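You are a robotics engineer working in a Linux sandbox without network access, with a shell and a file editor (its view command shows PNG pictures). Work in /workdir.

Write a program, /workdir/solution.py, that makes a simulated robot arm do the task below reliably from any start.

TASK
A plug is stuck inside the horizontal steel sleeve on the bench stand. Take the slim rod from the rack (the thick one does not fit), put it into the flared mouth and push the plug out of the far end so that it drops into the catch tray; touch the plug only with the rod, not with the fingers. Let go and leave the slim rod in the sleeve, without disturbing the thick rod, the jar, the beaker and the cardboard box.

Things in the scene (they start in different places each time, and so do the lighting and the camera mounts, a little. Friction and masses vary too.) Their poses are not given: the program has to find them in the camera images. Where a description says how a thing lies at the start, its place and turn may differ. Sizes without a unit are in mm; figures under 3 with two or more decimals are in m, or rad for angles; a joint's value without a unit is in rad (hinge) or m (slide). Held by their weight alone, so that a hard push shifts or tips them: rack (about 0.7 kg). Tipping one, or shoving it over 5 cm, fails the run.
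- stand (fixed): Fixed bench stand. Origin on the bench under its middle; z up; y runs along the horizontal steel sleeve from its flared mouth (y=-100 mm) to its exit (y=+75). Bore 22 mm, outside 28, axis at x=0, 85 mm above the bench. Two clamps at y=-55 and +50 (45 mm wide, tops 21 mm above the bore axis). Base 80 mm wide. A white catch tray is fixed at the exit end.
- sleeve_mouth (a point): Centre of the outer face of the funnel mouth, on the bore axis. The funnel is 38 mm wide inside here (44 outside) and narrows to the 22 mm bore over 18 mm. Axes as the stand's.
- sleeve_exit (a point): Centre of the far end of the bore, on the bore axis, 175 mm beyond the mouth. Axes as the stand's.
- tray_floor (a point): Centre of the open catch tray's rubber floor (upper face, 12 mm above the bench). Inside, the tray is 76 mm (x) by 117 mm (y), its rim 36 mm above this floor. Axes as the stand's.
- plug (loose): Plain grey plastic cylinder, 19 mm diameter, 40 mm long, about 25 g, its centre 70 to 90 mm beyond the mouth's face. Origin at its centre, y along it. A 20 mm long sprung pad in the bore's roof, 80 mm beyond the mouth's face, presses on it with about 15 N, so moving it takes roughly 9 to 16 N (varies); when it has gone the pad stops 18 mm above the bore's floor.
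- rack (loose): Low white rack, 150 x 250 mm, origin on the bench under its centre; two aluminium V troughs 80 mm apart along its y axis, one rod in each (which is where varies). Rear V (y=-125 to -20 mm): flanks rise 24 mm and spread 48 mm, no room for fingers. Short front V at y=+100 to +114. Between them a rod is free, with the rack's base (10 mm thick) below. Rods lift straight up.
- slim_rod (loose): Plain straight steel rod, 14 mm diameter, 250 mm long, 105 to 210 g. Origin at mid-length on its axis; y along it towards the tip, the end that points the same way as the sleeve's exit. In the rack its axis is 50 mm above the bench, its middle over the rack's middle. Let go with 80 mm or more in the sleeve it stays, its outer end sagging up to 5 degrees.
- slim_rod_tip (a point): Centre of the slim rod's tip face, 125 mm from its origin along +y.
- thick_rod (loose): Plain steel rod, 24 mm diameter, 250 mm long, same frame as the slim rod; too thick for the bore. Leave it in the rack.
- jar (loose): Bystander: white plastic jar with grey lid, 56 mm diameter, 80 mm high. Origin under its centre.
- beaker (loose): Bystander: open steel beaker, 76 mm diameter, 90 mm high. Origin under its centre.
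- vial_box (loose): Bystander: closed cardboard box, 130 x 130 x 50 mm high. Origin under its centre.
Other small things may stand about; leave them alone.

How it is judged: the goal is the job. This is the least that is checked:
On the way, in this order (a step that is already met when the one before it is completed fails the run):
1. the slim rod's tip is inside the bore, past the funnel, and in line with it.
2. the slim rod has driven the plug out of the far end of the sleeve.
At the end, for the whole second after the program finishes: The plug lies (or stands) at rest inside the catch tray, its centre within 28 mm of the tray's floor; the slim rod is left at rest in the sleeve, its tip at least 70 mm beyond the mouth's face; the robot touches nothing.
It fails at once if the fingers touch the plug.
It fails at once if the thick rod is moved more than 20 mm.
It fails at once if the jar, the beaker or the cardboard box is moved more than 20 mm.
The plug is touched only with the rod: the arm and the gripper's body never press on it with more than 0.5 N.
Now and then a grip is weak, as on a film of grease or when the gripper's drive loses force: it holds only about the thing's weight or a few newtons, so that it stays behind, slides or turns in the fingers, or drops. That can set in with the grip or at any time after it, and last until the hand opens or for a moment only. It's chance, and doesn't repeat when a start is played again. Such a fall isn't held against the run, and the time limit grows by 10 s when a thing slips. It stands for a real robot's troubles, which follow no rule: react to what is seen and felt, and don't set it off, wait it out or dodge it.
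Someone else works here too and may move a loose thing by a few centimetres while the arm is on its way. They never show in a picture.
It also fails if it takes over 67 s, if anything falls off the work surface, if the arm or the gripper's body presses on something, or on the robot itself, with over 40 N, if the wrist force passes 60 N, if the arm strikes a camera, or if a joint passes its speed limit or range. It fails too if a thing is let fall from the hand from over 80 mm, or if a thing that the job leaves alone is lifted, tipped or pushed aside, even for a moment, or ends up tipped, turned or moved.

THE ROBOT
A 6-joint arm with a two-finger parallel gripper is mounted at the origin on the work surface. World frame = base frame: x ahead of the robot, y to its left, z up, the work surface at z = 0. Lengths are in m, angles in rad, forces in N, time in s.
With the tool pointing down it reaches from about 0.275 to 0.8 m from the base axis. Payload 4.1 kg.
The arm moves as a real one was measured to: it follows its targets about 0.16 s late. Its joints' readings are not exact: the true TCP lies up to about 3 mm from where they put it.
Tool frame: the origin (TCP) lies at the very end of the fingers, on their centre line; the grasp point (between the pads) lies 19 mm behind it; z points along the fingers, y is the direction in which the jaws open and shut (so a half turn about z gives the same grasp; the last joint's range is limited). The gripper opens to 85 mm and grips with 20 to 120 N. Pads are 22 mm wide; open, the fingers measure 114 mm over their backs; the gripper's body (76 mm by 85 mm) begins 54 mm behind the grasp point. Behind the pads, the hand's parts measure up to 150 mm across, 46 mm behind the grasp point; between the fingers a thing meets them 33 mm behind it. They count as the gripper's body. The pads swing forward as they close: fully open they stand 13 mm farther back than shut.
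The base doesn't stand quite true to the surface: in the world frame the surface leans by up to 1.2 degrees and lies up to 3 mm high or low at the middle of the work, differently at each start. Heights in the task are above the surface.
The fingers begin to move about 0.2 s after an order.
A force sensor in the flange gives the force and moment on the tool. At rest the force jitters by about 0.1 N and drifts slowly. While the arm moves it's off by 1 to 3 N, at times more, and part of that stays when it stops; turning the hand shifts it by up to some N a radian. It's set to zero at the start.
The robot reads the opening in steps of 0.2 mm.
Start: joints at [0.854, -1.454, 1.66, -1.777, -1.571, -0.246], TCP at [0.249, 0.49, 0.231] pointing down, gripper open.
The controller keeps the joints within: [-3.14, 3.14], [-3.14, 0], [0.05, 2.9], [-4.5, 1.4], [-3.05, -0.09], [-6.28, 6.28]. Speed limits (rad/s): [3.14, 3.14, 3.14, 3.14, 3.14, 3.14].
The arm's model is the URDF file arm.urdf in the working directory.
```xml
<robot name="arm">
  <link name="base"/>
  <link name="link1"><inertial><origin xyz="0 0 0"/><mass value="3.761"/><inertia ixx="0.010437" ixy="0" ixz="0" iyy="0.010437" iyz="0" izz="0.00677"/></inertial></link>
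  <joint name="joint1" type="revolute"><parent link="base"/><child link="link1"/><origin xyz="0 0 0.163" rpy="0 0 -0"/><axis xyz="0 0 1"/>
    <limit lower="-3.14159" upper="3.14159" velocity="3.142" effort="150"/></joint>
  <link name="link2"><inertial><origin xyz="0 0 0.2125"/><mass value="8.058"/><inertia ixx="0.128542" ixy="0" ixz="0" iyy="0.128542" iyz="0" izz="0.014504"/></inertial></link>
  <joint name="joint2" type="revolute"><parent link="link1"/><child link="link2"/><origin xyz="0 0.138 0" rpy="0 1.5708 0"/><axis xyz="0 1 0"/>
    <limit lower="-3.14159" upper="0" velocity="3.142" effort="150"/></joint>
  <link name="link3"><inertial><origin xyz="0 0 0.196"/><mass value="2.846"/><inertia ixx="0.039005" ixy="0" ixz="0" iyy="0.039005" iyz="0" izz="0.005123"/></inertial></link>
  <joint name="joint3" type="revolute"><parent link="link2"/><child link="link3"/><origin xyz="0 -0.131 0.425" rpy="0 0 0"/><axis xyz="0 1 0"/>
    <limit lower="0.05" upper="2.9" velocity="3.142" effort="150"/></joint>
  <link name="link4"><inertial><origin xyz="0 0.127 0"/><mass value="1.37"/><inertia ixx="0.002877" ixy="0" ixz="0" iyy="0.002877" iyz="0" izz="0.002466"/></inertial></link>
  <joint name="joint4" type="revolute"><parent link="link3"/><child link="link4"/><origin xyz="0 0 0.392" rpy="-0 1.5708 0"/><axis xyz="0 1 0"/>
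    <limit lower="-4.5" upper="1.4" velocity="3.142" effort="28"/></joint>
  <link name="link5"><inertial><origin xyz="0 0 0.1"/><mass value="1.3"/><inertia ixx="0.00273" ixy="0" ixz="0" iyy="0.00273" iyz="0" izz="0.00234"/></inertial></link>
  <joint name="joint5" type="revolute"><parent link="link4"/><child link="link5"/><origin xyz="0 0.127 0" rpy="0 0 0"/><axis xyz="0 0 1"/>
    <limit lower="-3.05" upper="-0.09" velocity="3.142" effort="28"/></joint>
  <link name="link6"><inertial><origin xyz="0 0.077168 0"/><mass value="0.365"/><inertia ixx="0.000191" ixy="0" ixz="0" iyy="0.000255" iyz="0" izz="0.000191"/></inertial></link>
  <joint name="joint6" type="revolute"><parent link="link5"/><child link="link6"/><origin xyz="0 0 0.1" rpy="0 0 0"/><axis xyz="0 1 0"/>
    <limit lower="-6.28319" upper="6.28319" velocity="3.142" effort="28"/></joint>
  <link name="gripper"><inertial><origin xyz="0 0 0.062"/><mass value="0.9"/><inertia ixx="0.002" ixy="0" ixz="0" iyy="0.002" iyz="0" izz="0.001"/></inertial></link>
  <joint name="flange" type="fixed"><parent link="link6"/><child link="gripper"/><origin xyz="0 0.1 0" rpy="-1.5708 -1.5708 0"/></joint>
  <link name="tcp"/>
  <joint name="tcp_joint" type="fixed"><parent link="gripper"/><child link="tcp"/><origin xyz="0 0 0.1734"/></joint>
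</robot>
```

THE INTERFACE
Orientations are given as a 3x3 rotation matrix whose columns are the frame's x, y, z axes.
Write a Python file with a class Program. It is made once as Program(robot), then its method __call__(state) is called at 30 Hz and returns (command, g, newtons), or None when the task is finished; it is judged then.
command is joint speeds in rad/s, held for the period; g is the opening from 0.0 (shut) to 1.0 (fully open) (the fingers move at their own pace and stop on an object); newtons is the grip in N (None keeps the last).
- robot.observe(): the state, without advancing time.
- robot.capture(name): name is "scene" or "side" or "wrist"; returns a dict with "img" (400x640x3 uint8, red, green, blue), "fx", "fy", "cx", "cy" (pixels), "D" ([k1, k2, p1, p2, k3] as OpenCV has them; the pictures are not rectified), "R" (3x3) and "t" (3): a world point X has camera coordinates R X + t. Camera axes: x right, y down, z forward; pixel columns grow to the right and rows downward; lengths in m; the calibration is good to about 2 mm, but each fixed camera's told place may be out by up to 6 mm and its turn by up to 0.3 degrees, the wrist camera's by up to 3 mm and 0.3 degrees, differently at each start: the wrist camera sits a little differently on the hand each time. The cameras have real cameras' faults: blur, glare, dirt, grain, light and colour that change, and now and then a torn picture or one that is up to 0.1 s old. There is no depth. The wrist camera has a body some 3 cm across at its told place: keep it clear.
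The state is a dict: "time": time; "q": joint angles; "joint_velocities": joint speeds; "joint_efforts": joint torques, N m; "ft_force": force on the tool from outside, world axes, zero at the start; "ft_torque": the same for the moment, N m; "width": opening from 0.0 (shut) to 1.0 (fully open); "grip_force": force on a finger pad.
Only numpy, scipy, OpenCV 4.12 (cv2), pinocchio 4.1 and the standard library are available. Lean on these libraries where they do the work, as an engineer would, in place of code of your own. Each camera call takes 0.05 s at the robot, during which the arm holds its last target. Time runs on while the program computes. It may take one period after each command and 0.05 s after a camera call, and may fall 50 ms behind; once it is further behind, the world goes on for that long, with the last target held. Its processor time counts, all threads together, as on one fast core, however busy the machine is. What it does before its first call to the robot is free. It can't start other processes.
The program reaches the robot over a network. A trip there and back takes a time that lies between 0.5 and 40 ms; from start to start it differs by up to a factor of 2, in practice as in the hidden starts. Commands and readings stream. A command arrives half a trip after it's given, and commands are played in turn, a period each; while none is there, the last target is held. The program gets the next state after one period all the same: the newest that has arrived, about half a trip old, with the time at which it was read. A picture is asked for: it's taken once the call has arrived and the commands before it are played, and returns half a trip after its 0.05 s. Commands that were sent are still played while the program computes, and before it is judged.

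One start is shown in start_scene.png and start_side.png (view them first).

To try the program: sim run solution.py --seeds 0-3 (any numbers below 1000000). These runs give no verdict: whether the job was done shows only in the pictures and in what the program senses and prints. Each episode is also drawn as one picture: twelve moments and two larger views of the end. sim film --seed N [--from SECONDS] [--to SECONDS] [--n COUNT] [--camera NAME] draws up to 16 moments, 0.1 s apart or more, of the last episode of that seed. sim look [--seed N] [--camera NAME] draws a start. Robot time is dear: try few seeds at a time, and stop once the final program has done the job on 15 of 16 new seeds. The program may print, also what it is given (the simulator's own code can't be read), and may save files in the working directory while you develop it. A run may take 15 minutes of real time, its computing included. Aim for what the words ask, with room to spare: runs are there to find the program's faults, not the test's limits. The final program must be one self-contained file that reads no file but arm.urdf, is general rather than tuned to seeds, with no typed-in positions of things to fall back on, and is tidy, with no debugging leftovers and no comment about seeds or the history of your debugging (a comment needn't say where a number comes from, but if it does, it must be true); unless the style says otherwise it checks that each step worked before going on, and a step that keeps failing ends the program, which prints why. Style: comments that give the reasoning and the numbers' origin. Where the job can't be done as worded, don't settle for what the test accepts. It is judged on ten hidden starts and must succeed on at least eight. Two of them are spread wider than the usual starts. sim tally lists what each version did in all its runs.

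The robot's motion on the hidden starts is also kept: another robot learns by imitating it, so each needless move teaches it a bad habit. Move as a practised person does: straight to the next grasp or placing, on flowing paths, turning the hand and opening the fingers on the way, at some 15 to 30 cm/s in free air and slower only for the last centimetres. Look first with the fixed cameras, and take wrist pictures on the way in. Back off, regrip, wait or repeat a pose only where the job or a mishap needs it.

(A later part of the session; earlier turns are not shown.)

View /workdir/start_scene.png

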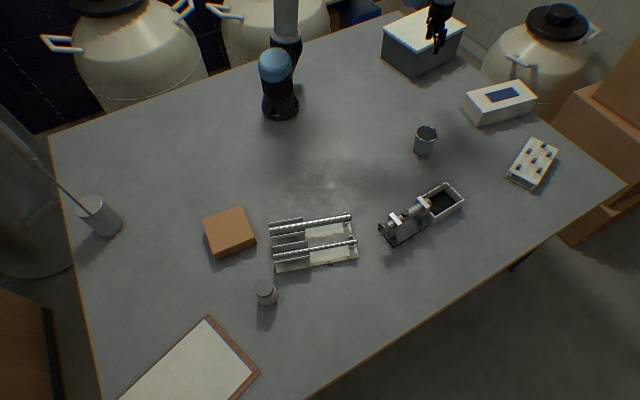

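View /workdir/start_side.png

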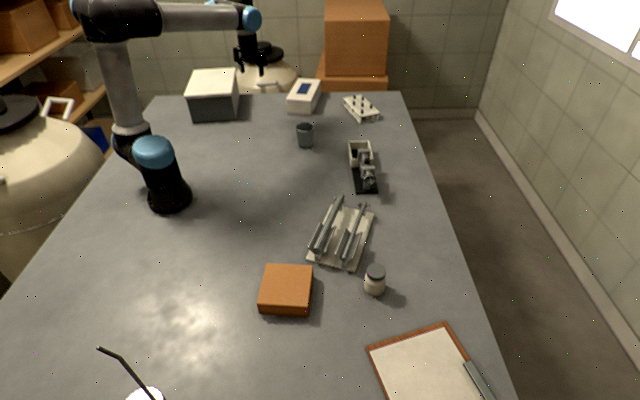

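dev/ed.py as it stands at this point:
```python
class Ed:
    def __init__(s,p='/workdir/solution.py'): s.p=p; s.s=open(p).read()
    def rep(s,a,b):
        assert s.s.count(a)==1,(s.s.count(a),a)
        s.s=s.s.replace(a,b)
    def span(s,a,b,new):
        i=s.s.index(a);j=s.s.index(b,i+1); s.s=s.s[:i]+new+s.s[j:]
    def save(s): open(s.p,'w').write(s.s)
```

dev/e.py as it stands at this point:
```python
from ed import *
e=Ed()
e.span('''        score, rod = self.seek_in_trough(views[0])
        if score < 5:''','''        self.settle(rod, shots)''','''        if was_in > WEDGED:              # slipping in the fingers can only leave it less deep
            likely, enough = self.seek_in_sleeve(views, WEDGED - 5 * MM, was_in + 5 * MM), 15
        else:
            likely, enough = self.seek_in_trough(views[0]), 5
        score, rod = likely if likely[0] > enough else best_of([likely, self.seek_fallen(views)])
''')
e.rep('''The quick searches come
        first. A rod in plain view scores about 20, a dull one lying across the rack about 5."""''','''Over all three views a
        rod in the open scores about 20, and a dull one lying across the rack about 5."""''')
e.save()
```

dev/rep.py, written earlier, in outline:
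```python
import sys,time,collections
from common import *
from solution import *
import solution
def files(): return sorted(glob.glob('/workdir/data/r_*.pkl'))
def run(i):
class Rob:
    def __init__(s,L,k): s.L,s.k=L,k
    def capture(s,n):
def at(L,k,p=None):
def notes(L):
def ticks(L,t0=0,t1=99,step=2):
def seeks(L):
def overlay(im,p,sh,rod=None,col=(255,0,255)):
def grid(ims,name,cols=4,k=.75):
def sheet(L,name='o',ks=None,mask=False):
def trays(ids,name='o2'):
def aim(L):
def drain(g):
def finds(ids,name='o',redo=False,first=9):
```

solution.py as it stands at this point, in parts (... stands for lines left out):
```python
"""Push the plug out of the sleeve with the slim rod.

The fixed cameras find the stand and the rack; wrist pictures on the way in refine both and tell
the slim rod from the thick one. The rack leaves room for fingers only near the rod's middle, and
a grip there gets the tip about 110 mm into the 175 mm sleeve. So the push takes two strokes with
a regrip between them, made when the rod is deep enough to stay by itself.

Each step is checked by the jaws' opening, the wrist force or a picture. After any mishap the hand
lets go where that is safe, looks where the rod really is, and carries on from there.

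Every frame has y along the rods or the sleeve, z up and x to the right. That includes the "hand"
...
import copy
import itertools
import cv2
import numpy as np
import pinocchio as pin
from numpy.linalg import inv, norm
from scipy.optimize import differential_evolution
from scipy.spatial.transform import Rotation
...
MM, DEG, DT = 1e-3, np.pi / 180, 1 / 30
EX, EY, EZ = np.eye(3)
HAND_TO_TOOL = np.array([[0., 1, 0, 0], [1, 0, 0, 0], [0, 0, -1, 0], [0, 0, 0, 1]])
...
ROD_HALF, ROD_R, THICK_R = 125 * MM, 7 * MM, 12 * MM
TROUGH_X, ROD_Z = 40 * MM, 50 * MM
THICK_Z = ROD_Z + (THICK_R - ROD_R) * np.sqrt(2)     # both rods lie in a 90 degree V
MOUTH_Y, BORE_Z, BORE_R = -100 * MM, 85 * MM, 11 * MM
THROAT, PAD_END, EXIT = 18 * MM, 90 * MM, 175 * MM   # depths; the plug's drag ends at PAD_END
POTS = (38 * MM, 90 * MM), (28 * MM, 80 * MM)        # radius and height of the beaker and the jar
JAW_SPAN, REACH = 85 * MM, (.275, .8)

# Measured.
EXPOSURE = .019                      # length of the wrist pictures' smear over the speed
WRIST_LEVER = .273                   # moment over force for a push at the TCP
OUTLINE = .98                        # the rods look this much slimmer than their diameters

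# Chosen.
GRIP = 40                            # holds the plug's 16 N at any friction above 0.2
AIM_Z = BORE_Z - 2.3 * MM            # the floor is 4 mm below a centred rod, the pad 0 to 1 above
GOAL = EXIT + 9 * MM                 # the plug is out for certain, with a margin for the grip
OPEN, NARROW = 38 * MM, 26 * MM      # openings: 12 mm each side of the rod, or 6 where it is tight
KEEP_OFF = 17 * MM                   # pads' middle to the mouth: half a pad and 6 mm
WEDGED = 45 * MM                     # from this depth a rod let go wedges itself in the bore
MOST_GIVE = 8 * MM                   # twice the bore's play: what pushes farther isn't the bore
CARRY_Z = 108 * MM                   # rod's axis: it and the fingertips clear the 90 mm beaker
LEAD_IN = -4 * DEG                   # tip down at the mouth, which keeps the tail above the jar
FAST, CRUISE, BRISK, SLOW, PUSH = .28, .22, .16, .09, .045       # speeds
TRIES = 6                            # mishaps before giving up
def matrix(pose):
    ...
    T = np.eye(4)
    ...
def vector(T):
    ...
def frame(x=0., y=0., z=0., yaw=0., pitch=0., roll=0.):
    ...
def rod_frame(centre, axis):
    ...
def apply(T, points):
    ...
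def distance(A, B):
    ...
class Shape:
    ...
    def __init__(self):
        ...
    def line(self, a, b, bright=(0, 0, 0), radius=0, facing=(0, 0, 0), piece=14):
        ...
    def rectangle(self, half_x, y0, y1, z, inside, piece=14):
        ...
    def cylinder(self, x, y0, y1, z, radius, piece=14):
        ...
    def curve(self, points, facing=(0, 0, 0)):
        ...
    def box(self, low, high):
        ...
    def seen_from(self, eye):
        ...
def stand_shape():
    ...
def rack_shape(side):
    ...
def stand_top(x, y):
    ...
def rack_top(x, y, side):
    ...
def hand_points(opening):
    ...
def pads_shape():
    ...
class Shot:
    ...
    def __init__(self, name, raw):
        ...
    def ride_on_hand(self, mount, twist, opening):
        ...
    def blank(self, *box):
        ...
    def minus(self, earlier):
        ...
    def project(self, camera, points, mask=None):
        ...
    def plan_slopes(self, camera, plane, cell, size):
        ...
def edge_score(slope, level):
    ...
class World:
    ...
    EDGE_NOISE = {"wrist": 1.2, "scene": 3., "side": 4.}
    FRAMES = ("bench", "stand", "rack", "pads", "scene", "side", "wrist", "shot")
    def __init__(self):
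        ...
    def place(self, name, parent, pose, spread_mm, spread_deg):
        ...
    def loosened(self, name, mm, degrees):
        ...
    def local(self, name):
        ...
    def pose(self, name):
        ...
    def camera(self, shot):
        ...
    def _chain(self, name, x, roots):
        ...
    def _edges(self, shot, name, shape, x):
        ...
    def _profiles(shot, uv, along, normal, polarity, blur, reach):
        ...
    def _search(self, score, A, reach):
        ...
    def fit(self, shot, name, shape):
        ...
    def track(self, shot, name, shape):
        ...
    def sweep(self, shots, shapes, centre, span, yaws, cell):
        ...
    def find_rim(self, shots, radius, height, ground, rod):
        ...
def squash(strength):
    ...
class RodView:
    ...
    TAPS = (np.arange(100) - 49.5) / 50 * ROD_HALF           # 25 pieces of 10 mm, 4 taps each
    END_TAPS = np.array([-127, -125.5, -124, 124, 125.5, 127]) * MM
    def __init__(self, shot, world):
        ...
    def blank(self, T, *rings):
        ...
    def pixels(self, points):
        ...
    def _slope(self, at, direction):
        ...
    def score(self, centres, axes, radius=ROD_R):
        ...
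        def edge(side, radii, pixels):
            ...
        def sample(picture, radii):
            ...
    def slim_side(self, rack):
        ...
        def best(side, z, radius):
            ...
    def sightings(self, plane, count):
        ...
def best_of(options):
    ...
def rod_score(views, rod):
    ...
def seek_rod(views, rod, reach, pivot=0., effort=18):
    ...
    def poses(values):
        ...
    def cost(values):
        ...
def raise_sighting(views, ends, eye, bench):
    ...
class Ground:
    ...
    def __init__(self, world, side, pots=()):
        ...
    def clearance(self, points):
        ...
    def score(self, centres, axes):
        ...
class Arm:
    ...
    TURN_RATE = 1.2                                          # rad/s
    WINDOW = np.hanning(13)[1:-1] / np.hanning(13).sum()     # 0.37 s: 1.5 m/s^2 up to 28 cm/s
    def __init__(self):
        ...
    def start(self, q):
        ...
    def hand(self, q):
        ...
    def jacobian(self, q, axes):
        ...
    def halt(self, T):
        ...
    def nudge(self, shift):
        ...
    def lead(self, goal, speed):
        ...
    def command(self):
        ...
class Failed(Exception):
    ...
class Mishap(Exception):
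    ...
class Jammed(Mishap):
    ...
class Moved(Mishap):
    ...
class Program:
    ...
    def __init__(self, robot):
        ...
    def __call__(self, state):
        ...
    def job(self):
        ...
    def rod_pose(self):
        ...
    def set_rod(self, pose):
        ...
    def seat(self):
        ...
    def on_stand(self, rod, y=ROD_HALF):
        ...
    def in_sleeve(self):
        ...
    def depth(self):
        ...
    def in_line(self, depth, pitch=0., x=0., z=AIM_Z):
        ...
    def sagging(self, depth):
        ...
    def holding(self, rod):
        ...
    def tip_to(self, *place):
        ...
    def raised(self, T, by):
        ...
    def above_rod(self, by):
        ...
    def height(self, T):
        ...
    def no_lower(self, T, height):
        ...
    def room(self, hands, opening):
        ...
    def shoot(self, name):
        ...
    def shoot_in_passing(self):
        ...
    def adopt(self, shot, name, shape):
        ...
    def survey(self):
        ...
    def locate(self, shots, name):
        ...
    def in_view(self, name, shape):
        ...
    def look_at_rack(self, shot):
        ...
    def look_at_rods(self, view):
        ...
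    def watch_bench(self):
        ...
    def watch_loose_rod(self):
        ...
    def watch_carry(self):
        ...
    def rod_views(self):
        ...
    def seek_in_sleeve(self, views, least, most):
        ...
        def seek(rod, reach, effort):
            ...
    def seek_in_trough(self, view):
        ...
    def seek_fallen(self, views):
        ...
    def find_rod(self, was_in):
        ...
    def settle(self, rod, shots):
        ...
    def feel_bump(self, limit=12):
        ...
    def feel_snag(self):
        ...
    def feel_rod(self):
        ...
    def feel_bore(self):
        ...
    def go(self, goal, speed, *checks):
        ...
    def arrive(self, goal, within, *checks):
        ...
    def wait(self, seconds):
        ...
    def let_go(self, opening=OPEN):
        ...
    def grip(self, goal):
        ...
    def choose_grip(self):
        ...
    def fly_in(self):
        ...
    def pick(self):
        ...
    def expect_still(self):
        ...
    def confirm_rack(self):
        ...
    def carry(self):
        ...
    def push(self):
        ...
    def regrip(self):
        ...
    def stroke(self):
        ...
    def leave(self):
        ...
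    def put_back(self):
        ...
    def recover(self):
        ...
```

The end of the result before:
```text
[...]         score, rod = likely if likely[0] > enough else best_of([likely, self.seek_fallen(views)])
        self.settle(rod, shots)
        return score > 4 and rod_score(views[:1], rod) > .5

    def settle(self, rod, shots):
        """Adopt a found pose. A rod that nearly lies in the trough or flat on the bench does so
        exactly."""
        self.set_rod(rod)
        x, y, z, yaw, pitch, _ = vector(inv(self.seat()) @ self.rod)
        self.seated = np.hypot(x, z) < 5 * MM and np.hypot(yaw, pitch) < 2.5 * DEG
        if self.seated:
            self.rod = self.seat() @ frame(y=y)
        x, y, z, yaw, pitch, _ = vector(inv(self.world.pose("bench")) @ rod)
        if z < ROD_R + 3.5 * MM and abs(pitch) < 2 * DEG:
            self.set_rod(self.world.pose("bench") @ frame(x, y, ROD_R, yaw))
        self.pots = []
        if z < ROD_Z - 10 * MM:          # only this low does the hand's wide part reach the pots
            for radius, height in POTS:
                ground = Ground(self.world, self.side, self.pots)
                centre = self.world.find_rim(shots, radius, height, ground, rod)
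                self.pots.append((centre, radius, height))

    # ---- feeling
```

```bash
cd /workdir/dev; cat > e.py <<'E'
from ed import *
e=Ed()
e.rep("# the rods look this much slimmer than their diameters","# the rods' apparent diameter over their true one")
e.rep('''The rack leaves room for fingers only near the rod's middle, and
a grip there gets''','''The rack leaves no room for fingers behind the rod's middle, and
a grip there gets''')
e.save()
E
python3 e.py; cd ..; awk 'length>100{print FNR": "$0}' solution.py; md5sum solution.py; sim run solution.py --seeds 100-107
```

```text
90bdb395c72eb5894441e8176e043b3d  solution.py
seed 100: ran (15.63 s, 0.32 s of it while the program computed)
  peaks (forces smoothed over 0.04 s; joint_speed as a share of its limit): {'wrist_N': 5.58, 'joint_speed': 0.27}
  printed:
    Done at 14.0 s: the rod's tip is past the sleeve's exit.
seed 101: ran (16.36 s, 0.38 s of it while the program computed)
  peaks (forces smoothed over 0.04 s; joint_speed as a share of its limit): {'wrist_N': 6.52, 'joint_speed': 0.29}
  printed:
    Done at 14.6 s: the rod's tip is past the sleeve's exit.
seed 102: ran (15.16 s, 0.34 s of it while the program computed)
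  peaks (forces smoothed over 0.04 s; joint_speed as a share of its limit): {'wrist_N': 5.74, 'joint_speed': 0.24}
  printed:
    Done at 13.5 s: the rod's tip is past the sleeve's exit.
seed 103: ran (14.67 s, 0.37 s of it while the program computed)
  peaks (forces smoothed over 0.04 s; joint_speed as a share of its limit): {'wrist_N': 7.13, 'joint_speed': 0.34}
  printed:
    Done at 13.0 s: the rod's tip is past the sleeve's exit.
seed 104: ran (16.07 s, 0.42 s of it while the program computed)
  peaks (forces smoothed over 0.04 s; joint_speed as a share of its limit): {'wrist_N': 7.15, 'joint_speed': 0.22}
  printed:
    Done at 14.4 s: the rod's tip is past the sleeve's exit.
seed 105: ran (14.84 s, 0.41 s of it while the program computed)
  peaks (forces smoothed over 0.04 s; joint_speed as a share of its limit): {'wrist_N': 7.24, 'joint_speed': 0.24}
  printed:
    Done at 13.1 s: the rod's tip is past the sleeve's exit.
seed 106: ran (14.7 s, 0.33 s of it while the program computed)
  peaks (forces smoothed over 0.04 s; joint_speed as a share of its limit): {'wrist_N': 8.06, 'joint_speed': 0.31}
  printed:
    Done at 13.0 s: the rod's tip is past the sleeve's exit.
seed 107: ran (16.05 s, 0.38 s of it while the program computed)
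  peaks (forces smoothed over 0.04 s; joint_speed as a share of its limit): {'wrist_N': 6.42, 'joint_speed': 0.23}
  printed:
    Done at 14.4 s: the rod's tip is past the sleeve's exit.
seed 100 drawn, picture: /workdir/pics/film_82_100.png
seed 101 drawn, picture: /workdir/pics/film_82_101.png
seed 102 drawn, picture: /workdir/pics/film_82_102.png
seed 103 drawn, picture: /workdir/pics/film_82_103.png
seed 104 drawn, picture: /workdir/pics/film_82_104.png
seed 105 drawn, picture: /workdir/pics/film_82_105.png
seed 106 drawn, picture: /workdir/pics/film_82_106.png
seed 107 drawn, picture: /workdir/pics/film_82_107.png
8 run
```

View /workdir/pics/film_82_100.png

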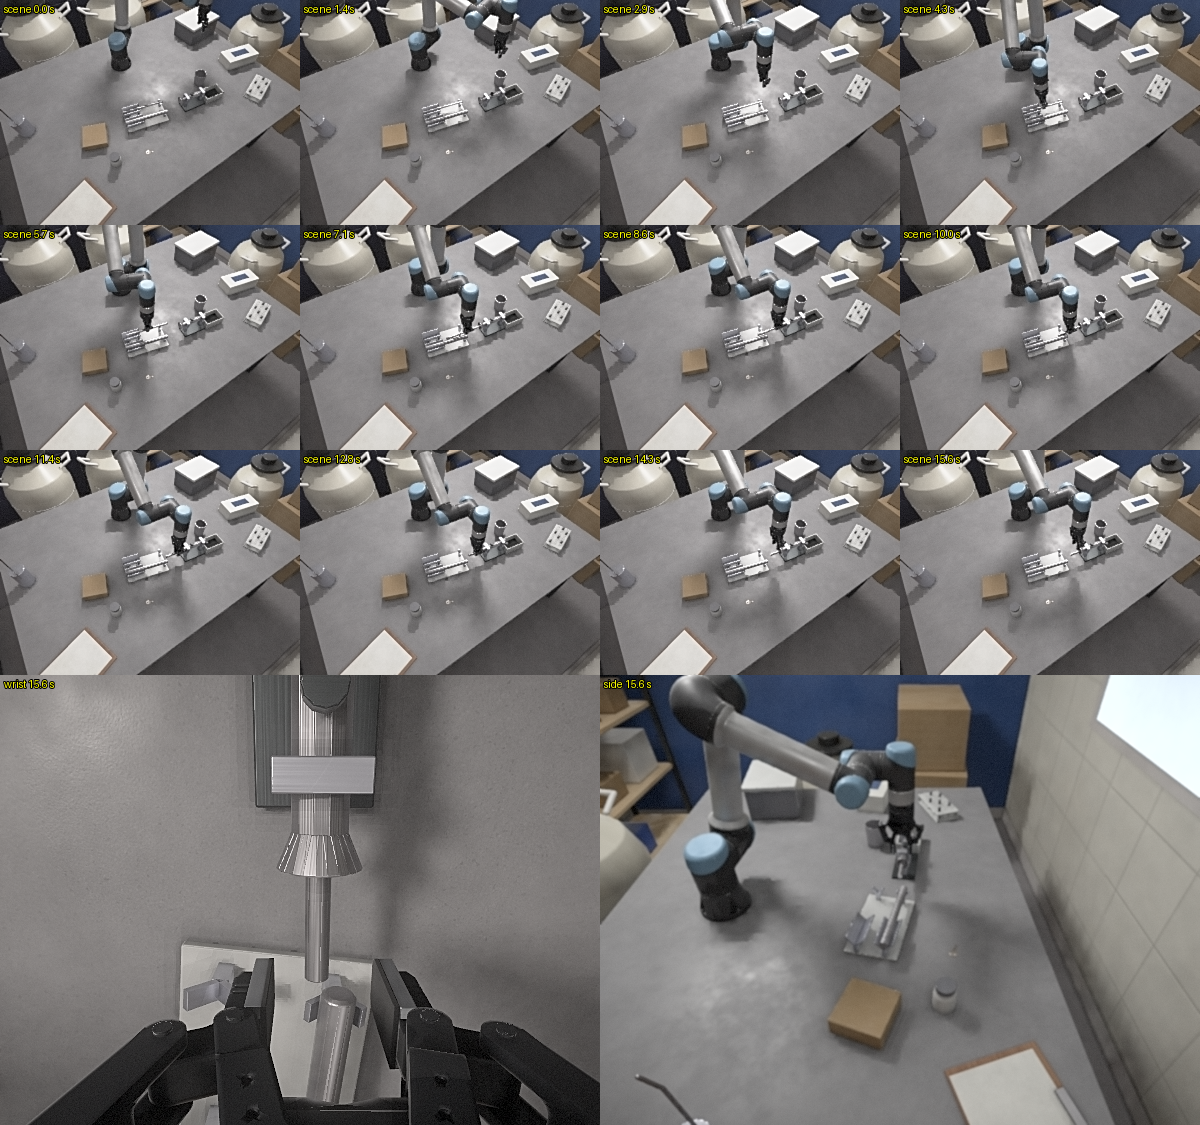

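```bash
cd /workdir; sim run solution.py --seeds 108-115 | grep -v drawn; sim tally | tail -3; sim film --seed 100 --from 15 --n 1 --camera scene
```

```text
seed 108: ran (15.83 s, 0.43 s of it while the program computed)
  peaks (forces smoothed over 0.04 s; joint_speed as a share of its limit): {'wrist_N': 6.13, 'joint_speed': 0.27}
  printed:
    Done at 14.2 s: the rod's tip is past the sleeve's exit.
seed 109: ran (16.57 s, 0.38 s of it while the program computed)
  peaks (forces smoothed over 0.04 s; joint_speed as a share of its limit): {'wrist_N': 10.65, 'joint_speed': 0.27}
  printed:
    Done at 14.9 s: the rod's tip is past the sleeve's exit.
seed 110: ran (15.99 s, 0.38 s of it while the program computed)
  peaks (forces smoothed over 0.04 s; joint_speed as a share of its limit): {'wrist_N': 6.41, 'joint_speed': 0.25}
  printed:
    Done at 14.3 s: the rod's tip is past the sleeve's exit.
seed 111: ran (14.35 s, 0.38 s of it while the program computed)
  peaks (forces smoothed over 0.04 s; joint_speed as a share of its limit): {'wrist_N': 5.95, 'joint_speed': 0.38}
  printed:
    Done at 12.6 s: the rod's tip is past the sleeve's exit.
seed 112: ran (14.72 s, 0.35 s of it while the program computed)
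  peaks (forces smoothed over 0.04 s; joint_speed as a share of its limit): {'wrist_N': 7.29, 'joint_speed': 0.35}
  printed:
    Done at 13.0 s: the rod's tip is past the sleeve's exit.
seed 113: ran (14.44 s, 0.28 s of it while the program computed)
  peaks (forces smoothed over 0.04 s; joint_speed as a share of its limit): {'wrist_N': 6.29, 'joint_speed': 0.26}
  printed:
    Done at 12.8 s: the rod's tip is past the sleeve's exit.
seed 114: ran (59.25 s, 0.77 s of it while the program computed)
  peaks (forces smoothed over 0.04 s; joint_speed as a share of its limit): {'wrist_N': 27.13, 'joint_speed': 0.29}
  printed:
    At 7.1 s: the rod jams.
    At 15.8 s: the rod jams.
    At 24.6 s: the rod jams.
    At 33.4 s: the rod jams.
    At 42.3 s: the rod jams.
    Done at 57.5 s: the rod's tip is past the sleeve's exit.
seed 115: ran (15.42 s, 0.37 s of it while the program computed)
  peaks (forces smoothed over 0.04 s; joint_speed as a share of its limit): {'wrist_N': 6.6, 'joint_speed': 0.29}
  printed:
    Done at 13.8 s: the rod's tip is past the sleeve's exit.
8 run
version 19, dev/trial.py: 2 runs, on seeds 37,46; peak wrist force 17 N, highest fall 58 mm, largest shift of a thing to be left alone 2 mm
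version 20, dev/trial.py: 4 runs, on seeds 37,46-48; peak wrist force 18 N, highest fall 82 mm, largest shift of a thing to be left alone 0 mm
version 21, solution.py as it stands: 16 runs, on seeds 100-115; peak wrist force 27 N, highest fall 35 mm, largest shift of a thing to be left alone 46 mm
picture: /workdir/pics/part_2_100.png
```

```bash
cd /workdir; ls -t pics/film_*_114.png; sim film --seed 114 --from 0.5 --to 8 --n 16 --camera wrist
```

```text
pics/film_90_114.png
picture: /workdir/pics/part_3_114.png
```

View /workdir/pics/film_90_114.png

View /workdir/pics/part_3_114.png

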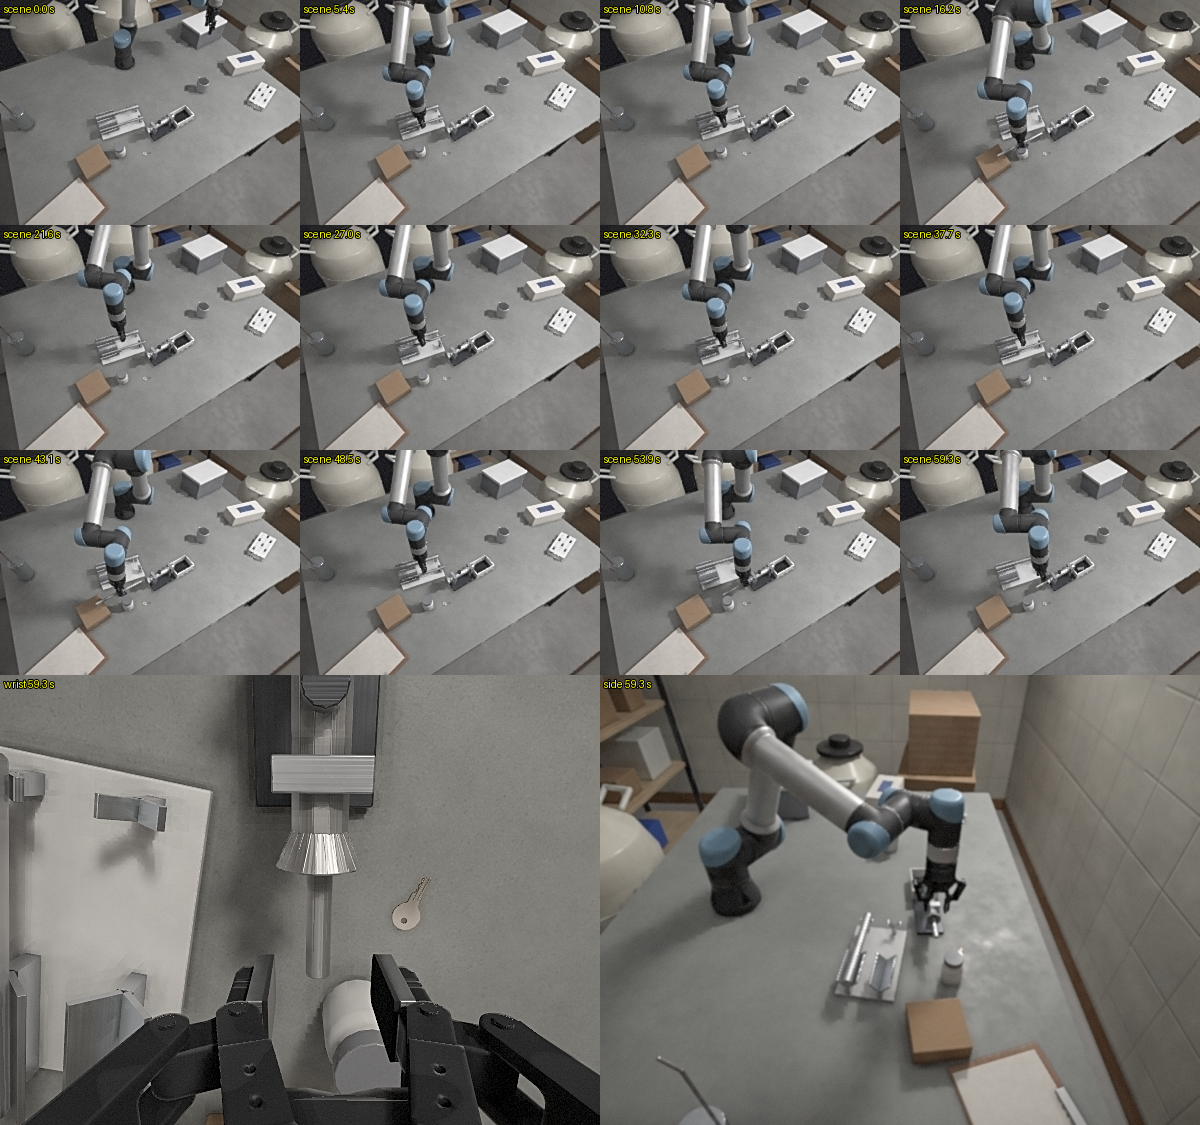

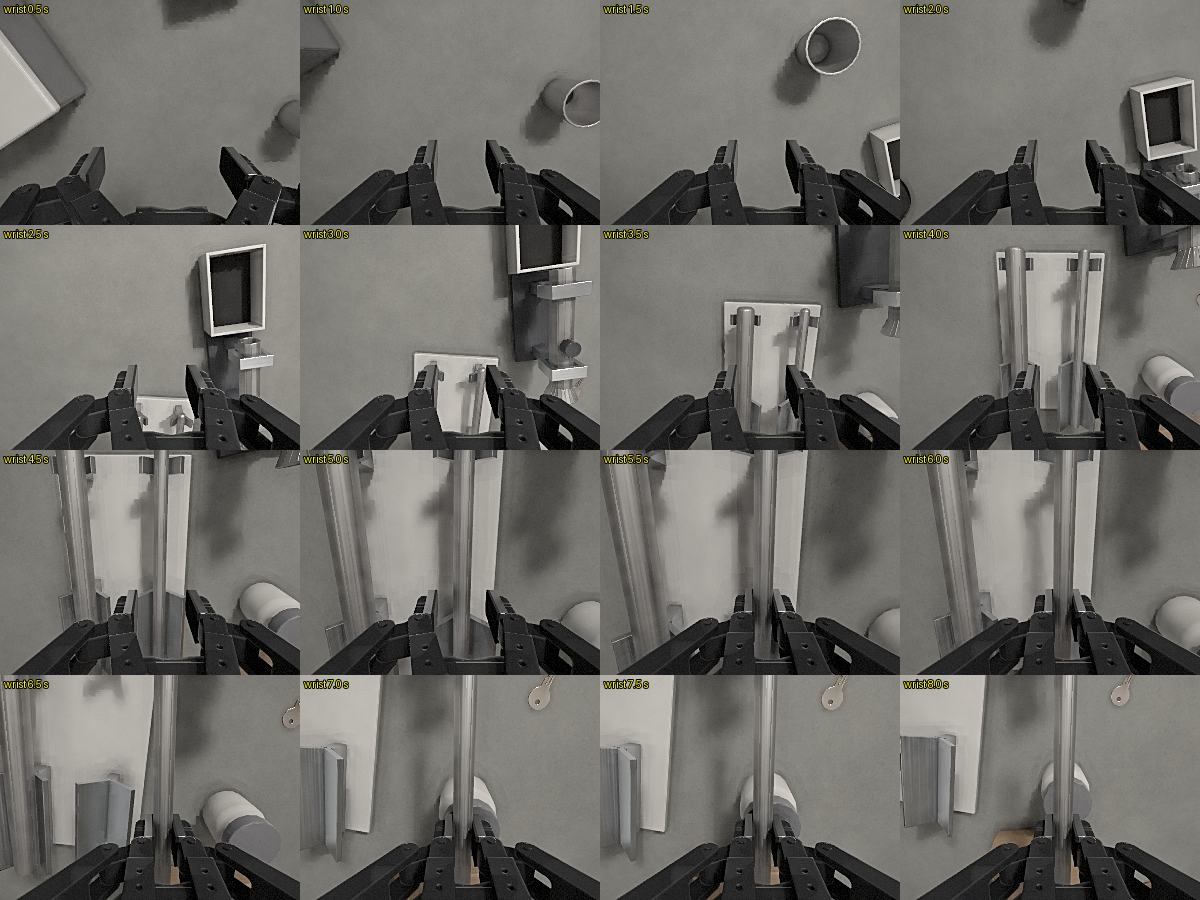

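```bash
cd /workdir/dev; export OMP_NUM_THREADS=1 OPENBLAS_NUM_THREADS=1; cat > t29.py <<'E'
from rep import *
caps=[load(i)['caps'][:2] for i in range(20)]+[[(n,c) for n,c,_ in run(i)['caps'] if n!='wrist'][:2] for i in range(len(files()))]
ims=[];seen=[];out=[]
for cs in caps:
    p=Program(None);shots=[Shot(n,c) for n,c in cs];p.locate(shots,'stand');p.locate(shots,'rack');p.rod=p.seat()
    key=np.r_[p.world.local('stand')[:2],p.world.local('rack')[:2]]
    if any(norm(key-k)<.008 for k in seen): continue
    seen.append(key);pots=[];t=time.process_time()
    for r,h in POTS: pots.append((p.world.find_rim(shots,r,h,Ground(p.world,p.side,pots),p.rod_pose()),r,h))
    t=time.process_time()-t
    im=cs[0][1]['img'].copy();sh=shots[0]
    for (c,r,h),col in zip(pots,((0,255,0),(255,0,255))):
        P=c+np.array([(r*np.cos(a),r*np.sin(a),0) for a in np.arange(8)*.785])
        for a in sh.project(p.world.camera(sh),P)[0]: cv2.circle(im,tuple(a.astype(int).tolist()),1,col,-1)
    j=apply(inv(p.world.pose('stand')),pots[1][0])*1e3;out.append((j[0],-j[1]-100))
    im=im[100:340,200:470].copy();cv2.putText(im,'%d: %d %d'%(len(ims),*out[-1]),(2,14),0,.5,(255,255,0),1);ims.append(im)
    pickle.dump((cs,p.world,p.side),open('/workdir/data/s_%02d.pkl'%(len(ims)-1),'wb'))
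print(t,np.array(sorted(out,key=lambda a:a[1])).astype(int).tolist());grid(ims,'o',8,.9)
E
python3 t29.py
```

View /workdir/pics/o.png

```text
0.2160221200000052 [[-140, 140], [-42, 166], [-29, 177], [97, 195], [-158, 199], [-38, 201], [-74, 212], [-66, 220], [-76, 222], [-35, 226], [39, 230], [-23, 244], [54, 259], [-52, 260], [-8, 266], [-65, 273], [-77, 277], [-45, 286], [-100, 301], [-63, 303], [-4, 308], [-43, 312], [94, 315], [125, 318], [-100, 328], [29, 336], [24, 348], [-86, 352], [70, 373], [4, 373], [-9, 375], [-8, 376], [142, 378], [-13, 379], [90, 390], [-5, 390], [16, 396], [60, 400], [-43, 401], [127, 404], [38, 425], [126, 434], [170, 440], [43, 445], [176, 450], [-16, 453], [-21, 453], [124, 473], [-21, 494]]
```

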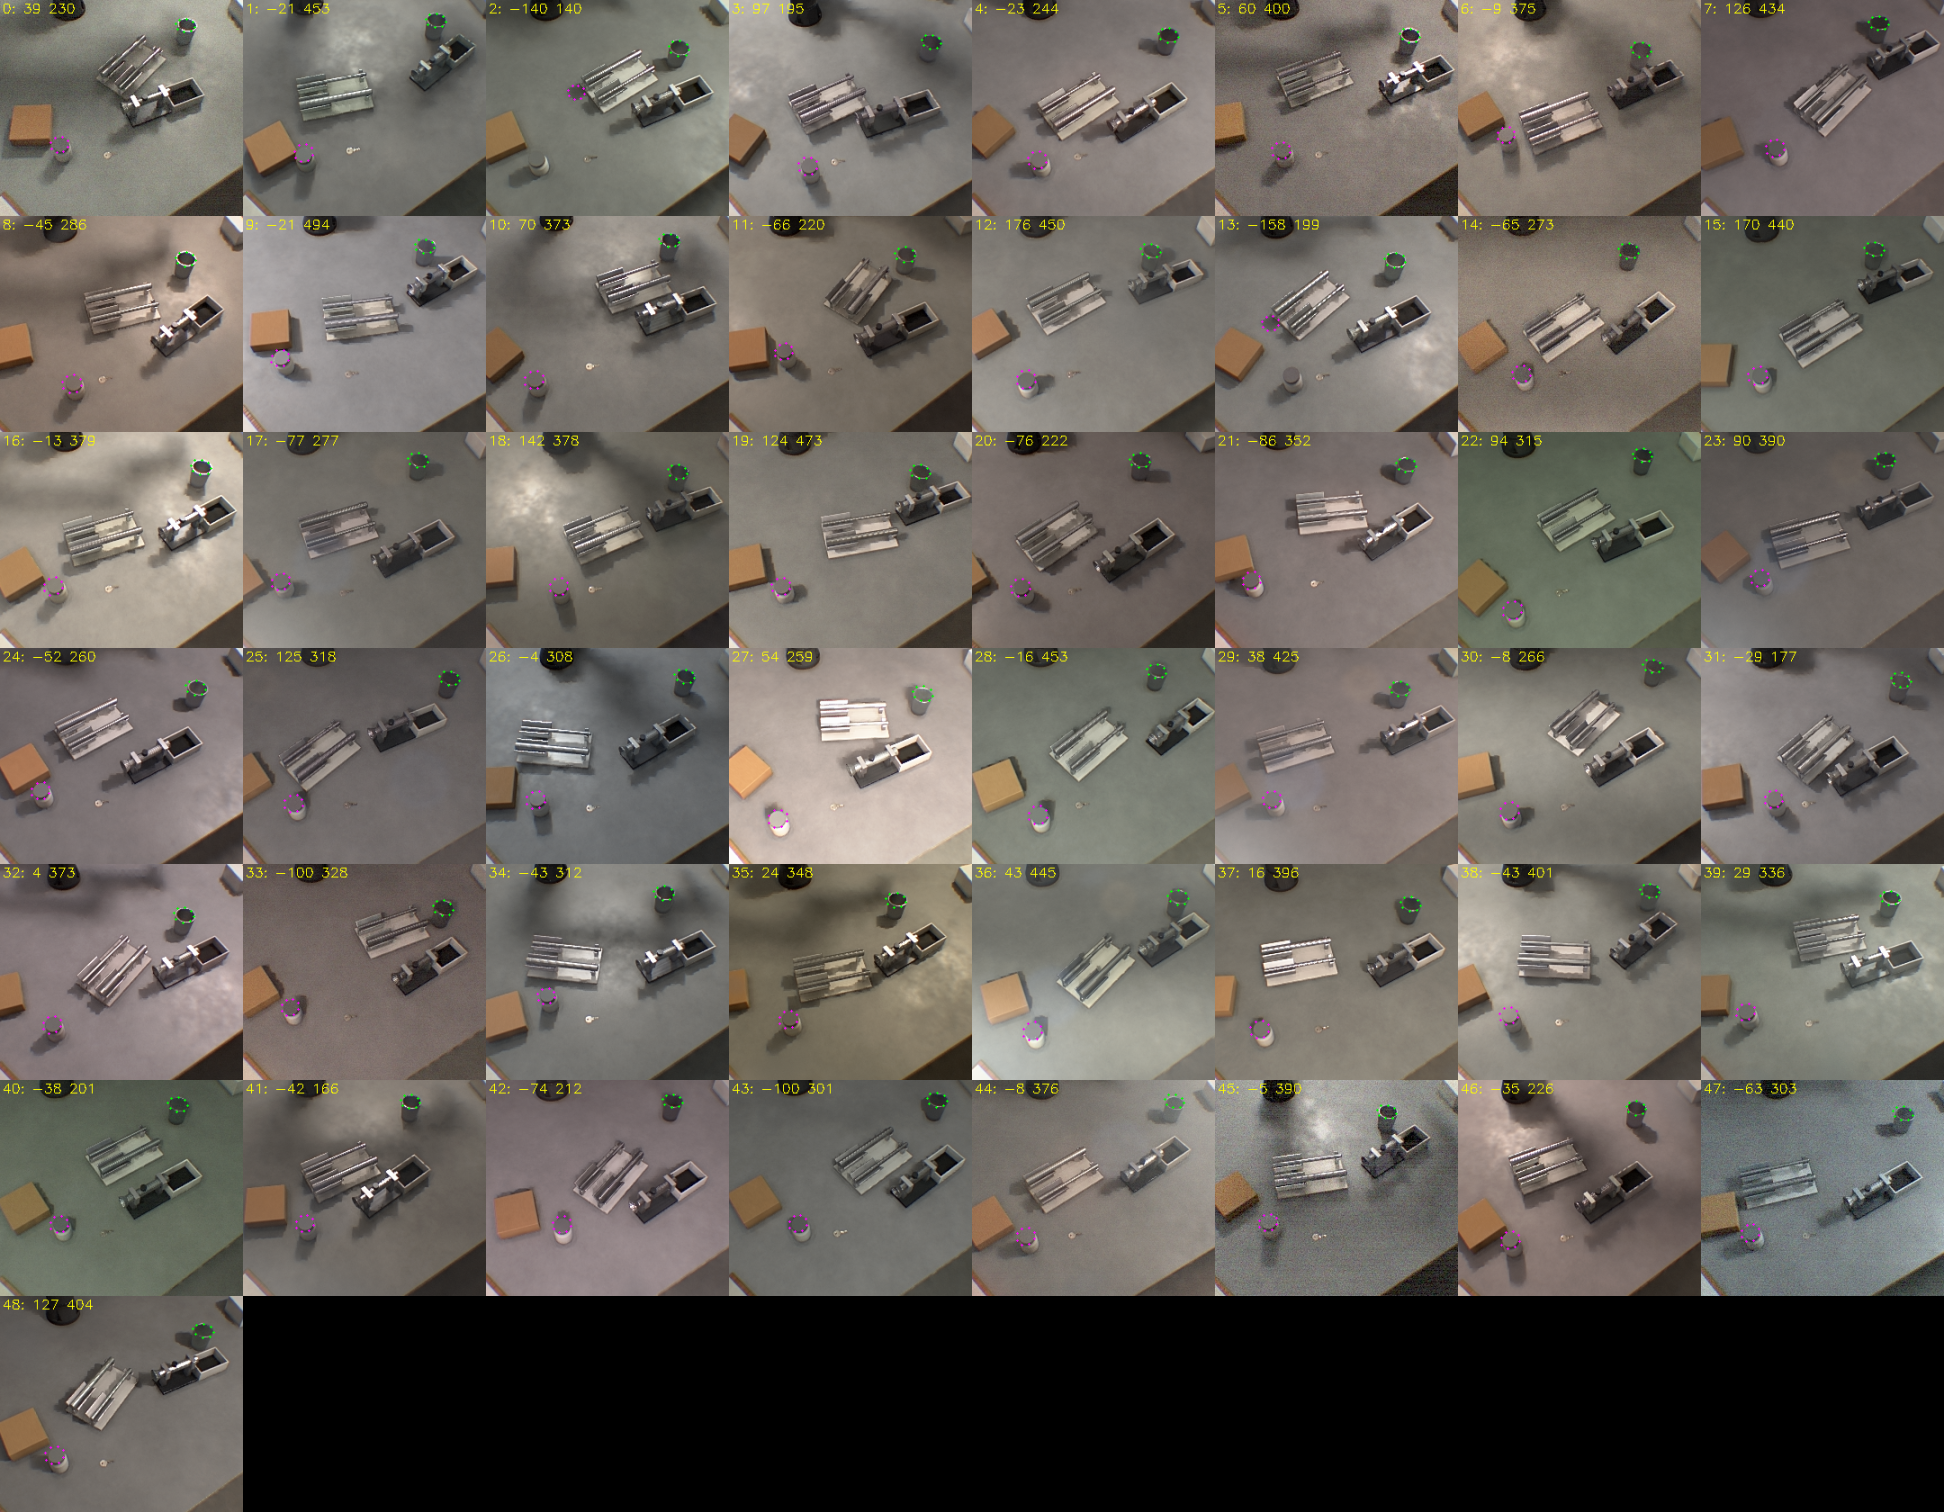

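```bash
cd /workdir/dev; export OMP_NUM_THREADS=1 OPENBLAS_NUM_THREADS=1; cat > t30.py <<'E'
from rep import *
def ring(w,shot,radius,height,cell,nx,ny,signed=False):
    plane=w.pose("bench")@frame(-cell*nx/2,-cell*ny/2,height)
    gx,gy,_=shot.plan_slopes(w.camera(shot),plane,cell,(nx,ny));out=[]
    for angle in np.arange(0,360,10)*DEG:
        c,s=np.cos(angle),np.sin(angle);step=np.round(np.array([s,c])*radius/cell).astype(int)
        out.append(np.roll(abs(gx*c+gy*s)-abs(gy*c-gx*s),-step,(0,1)))
    return np.array(out),plane
R=collections.defaultdict(list)
for i in range(49):
    cs,w,side=pickle.load(open('/workdir/data/s_%02d.pkl'%i,'rb'));shots=[Shot(n,c) for n,c in cs]
    rod=w.pose('rack')@frame(side*.04,0,.05);pots=[(w.find_rim(shots,*POTS[0],Ground(w,side),rod),*POTS[0])]
    cell,nx,ny=.0025,240,360
    T=[ring(w,s,.028,.08,cell,nx,ny) for s in shots];plane=T[0][1];a,b=T[0][0].mean(0),T[1][0].mean(0)
    a2,b2=[ring(w,s,.028,.068,cell,nx,ny)[0].mean(0) for s in shots]
    a3,b3=[ring(w,s,.028,.0,cell,nx,ny)[0].mean(0) for s in shots]
    v,u=np.indices(a.shape)*cell;C=apply(plane,np.stack([u,v,0*u],-1))
    free=cv2.distanceTransform(np.uint8(Ground(w,side,pots).clearance(C)>.075),cv2.DIST_L2,3)*cell
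    near=(C[...,1]<-.24)&(C[...,0]>.53)
    for name,t in dict(sum=a+b,mn=a+b+2*np.minimum(a,b),lid=a+b+a2+b2,base=a+b+a3+b3,all=a+b+a2+b2+a3+b3).items():
        t=np.where(free<.022,-9,t);k=np.unravel_index(np.where(near,t,-9).argmax(),t.shape)
        far=norm(C-C[k],axis=-1)>.04;R[name].append((t[far].max()/t[k],*(C[k][:2]*1e3)))
for k,v in R.items(): v=np.array(v);print(k,np.round(np.sort(v[:,0])[-8:]*100),np.median(v[:,0]),np.median(v[:,1:]-np.array(R['sum'])[:,1:],0),abs(v[:,1:]-np.array(R['all'])[:,1:]).max(0))
print(np.array(R['all'])[:,1:].min(0),np.array(R['all'])[:,1:].max(0))
E
python3 t30.py
```

```text
sum [ 82.  82.  85.  93.  95.  95. 124. 141.] 0.6512383283843022 [0. 0.] [47.5 10. ]
mn [ 72.  73.  73.  77.  86.  91. 126. 141.] 0.5623628760357368 [0. 0.] [47.5 12.5]
lid [ 81.  82.  83.  85.  86. 100. 101. 109.] 0.6270438076397381 [0.  2.5] [5.  7.5]
base [74. 78. 79. 80. 84. 89. 89. 92.] 0.5825881675049641 [0. 0.] [45. 15.]
all [73. 73. 77. 80. 82. 91. 92. 96.] 0.5337257542066394 [0.  2.5] [0. 0.]
[ 572.7 -392.3] [ 709.8 -278. ]
```

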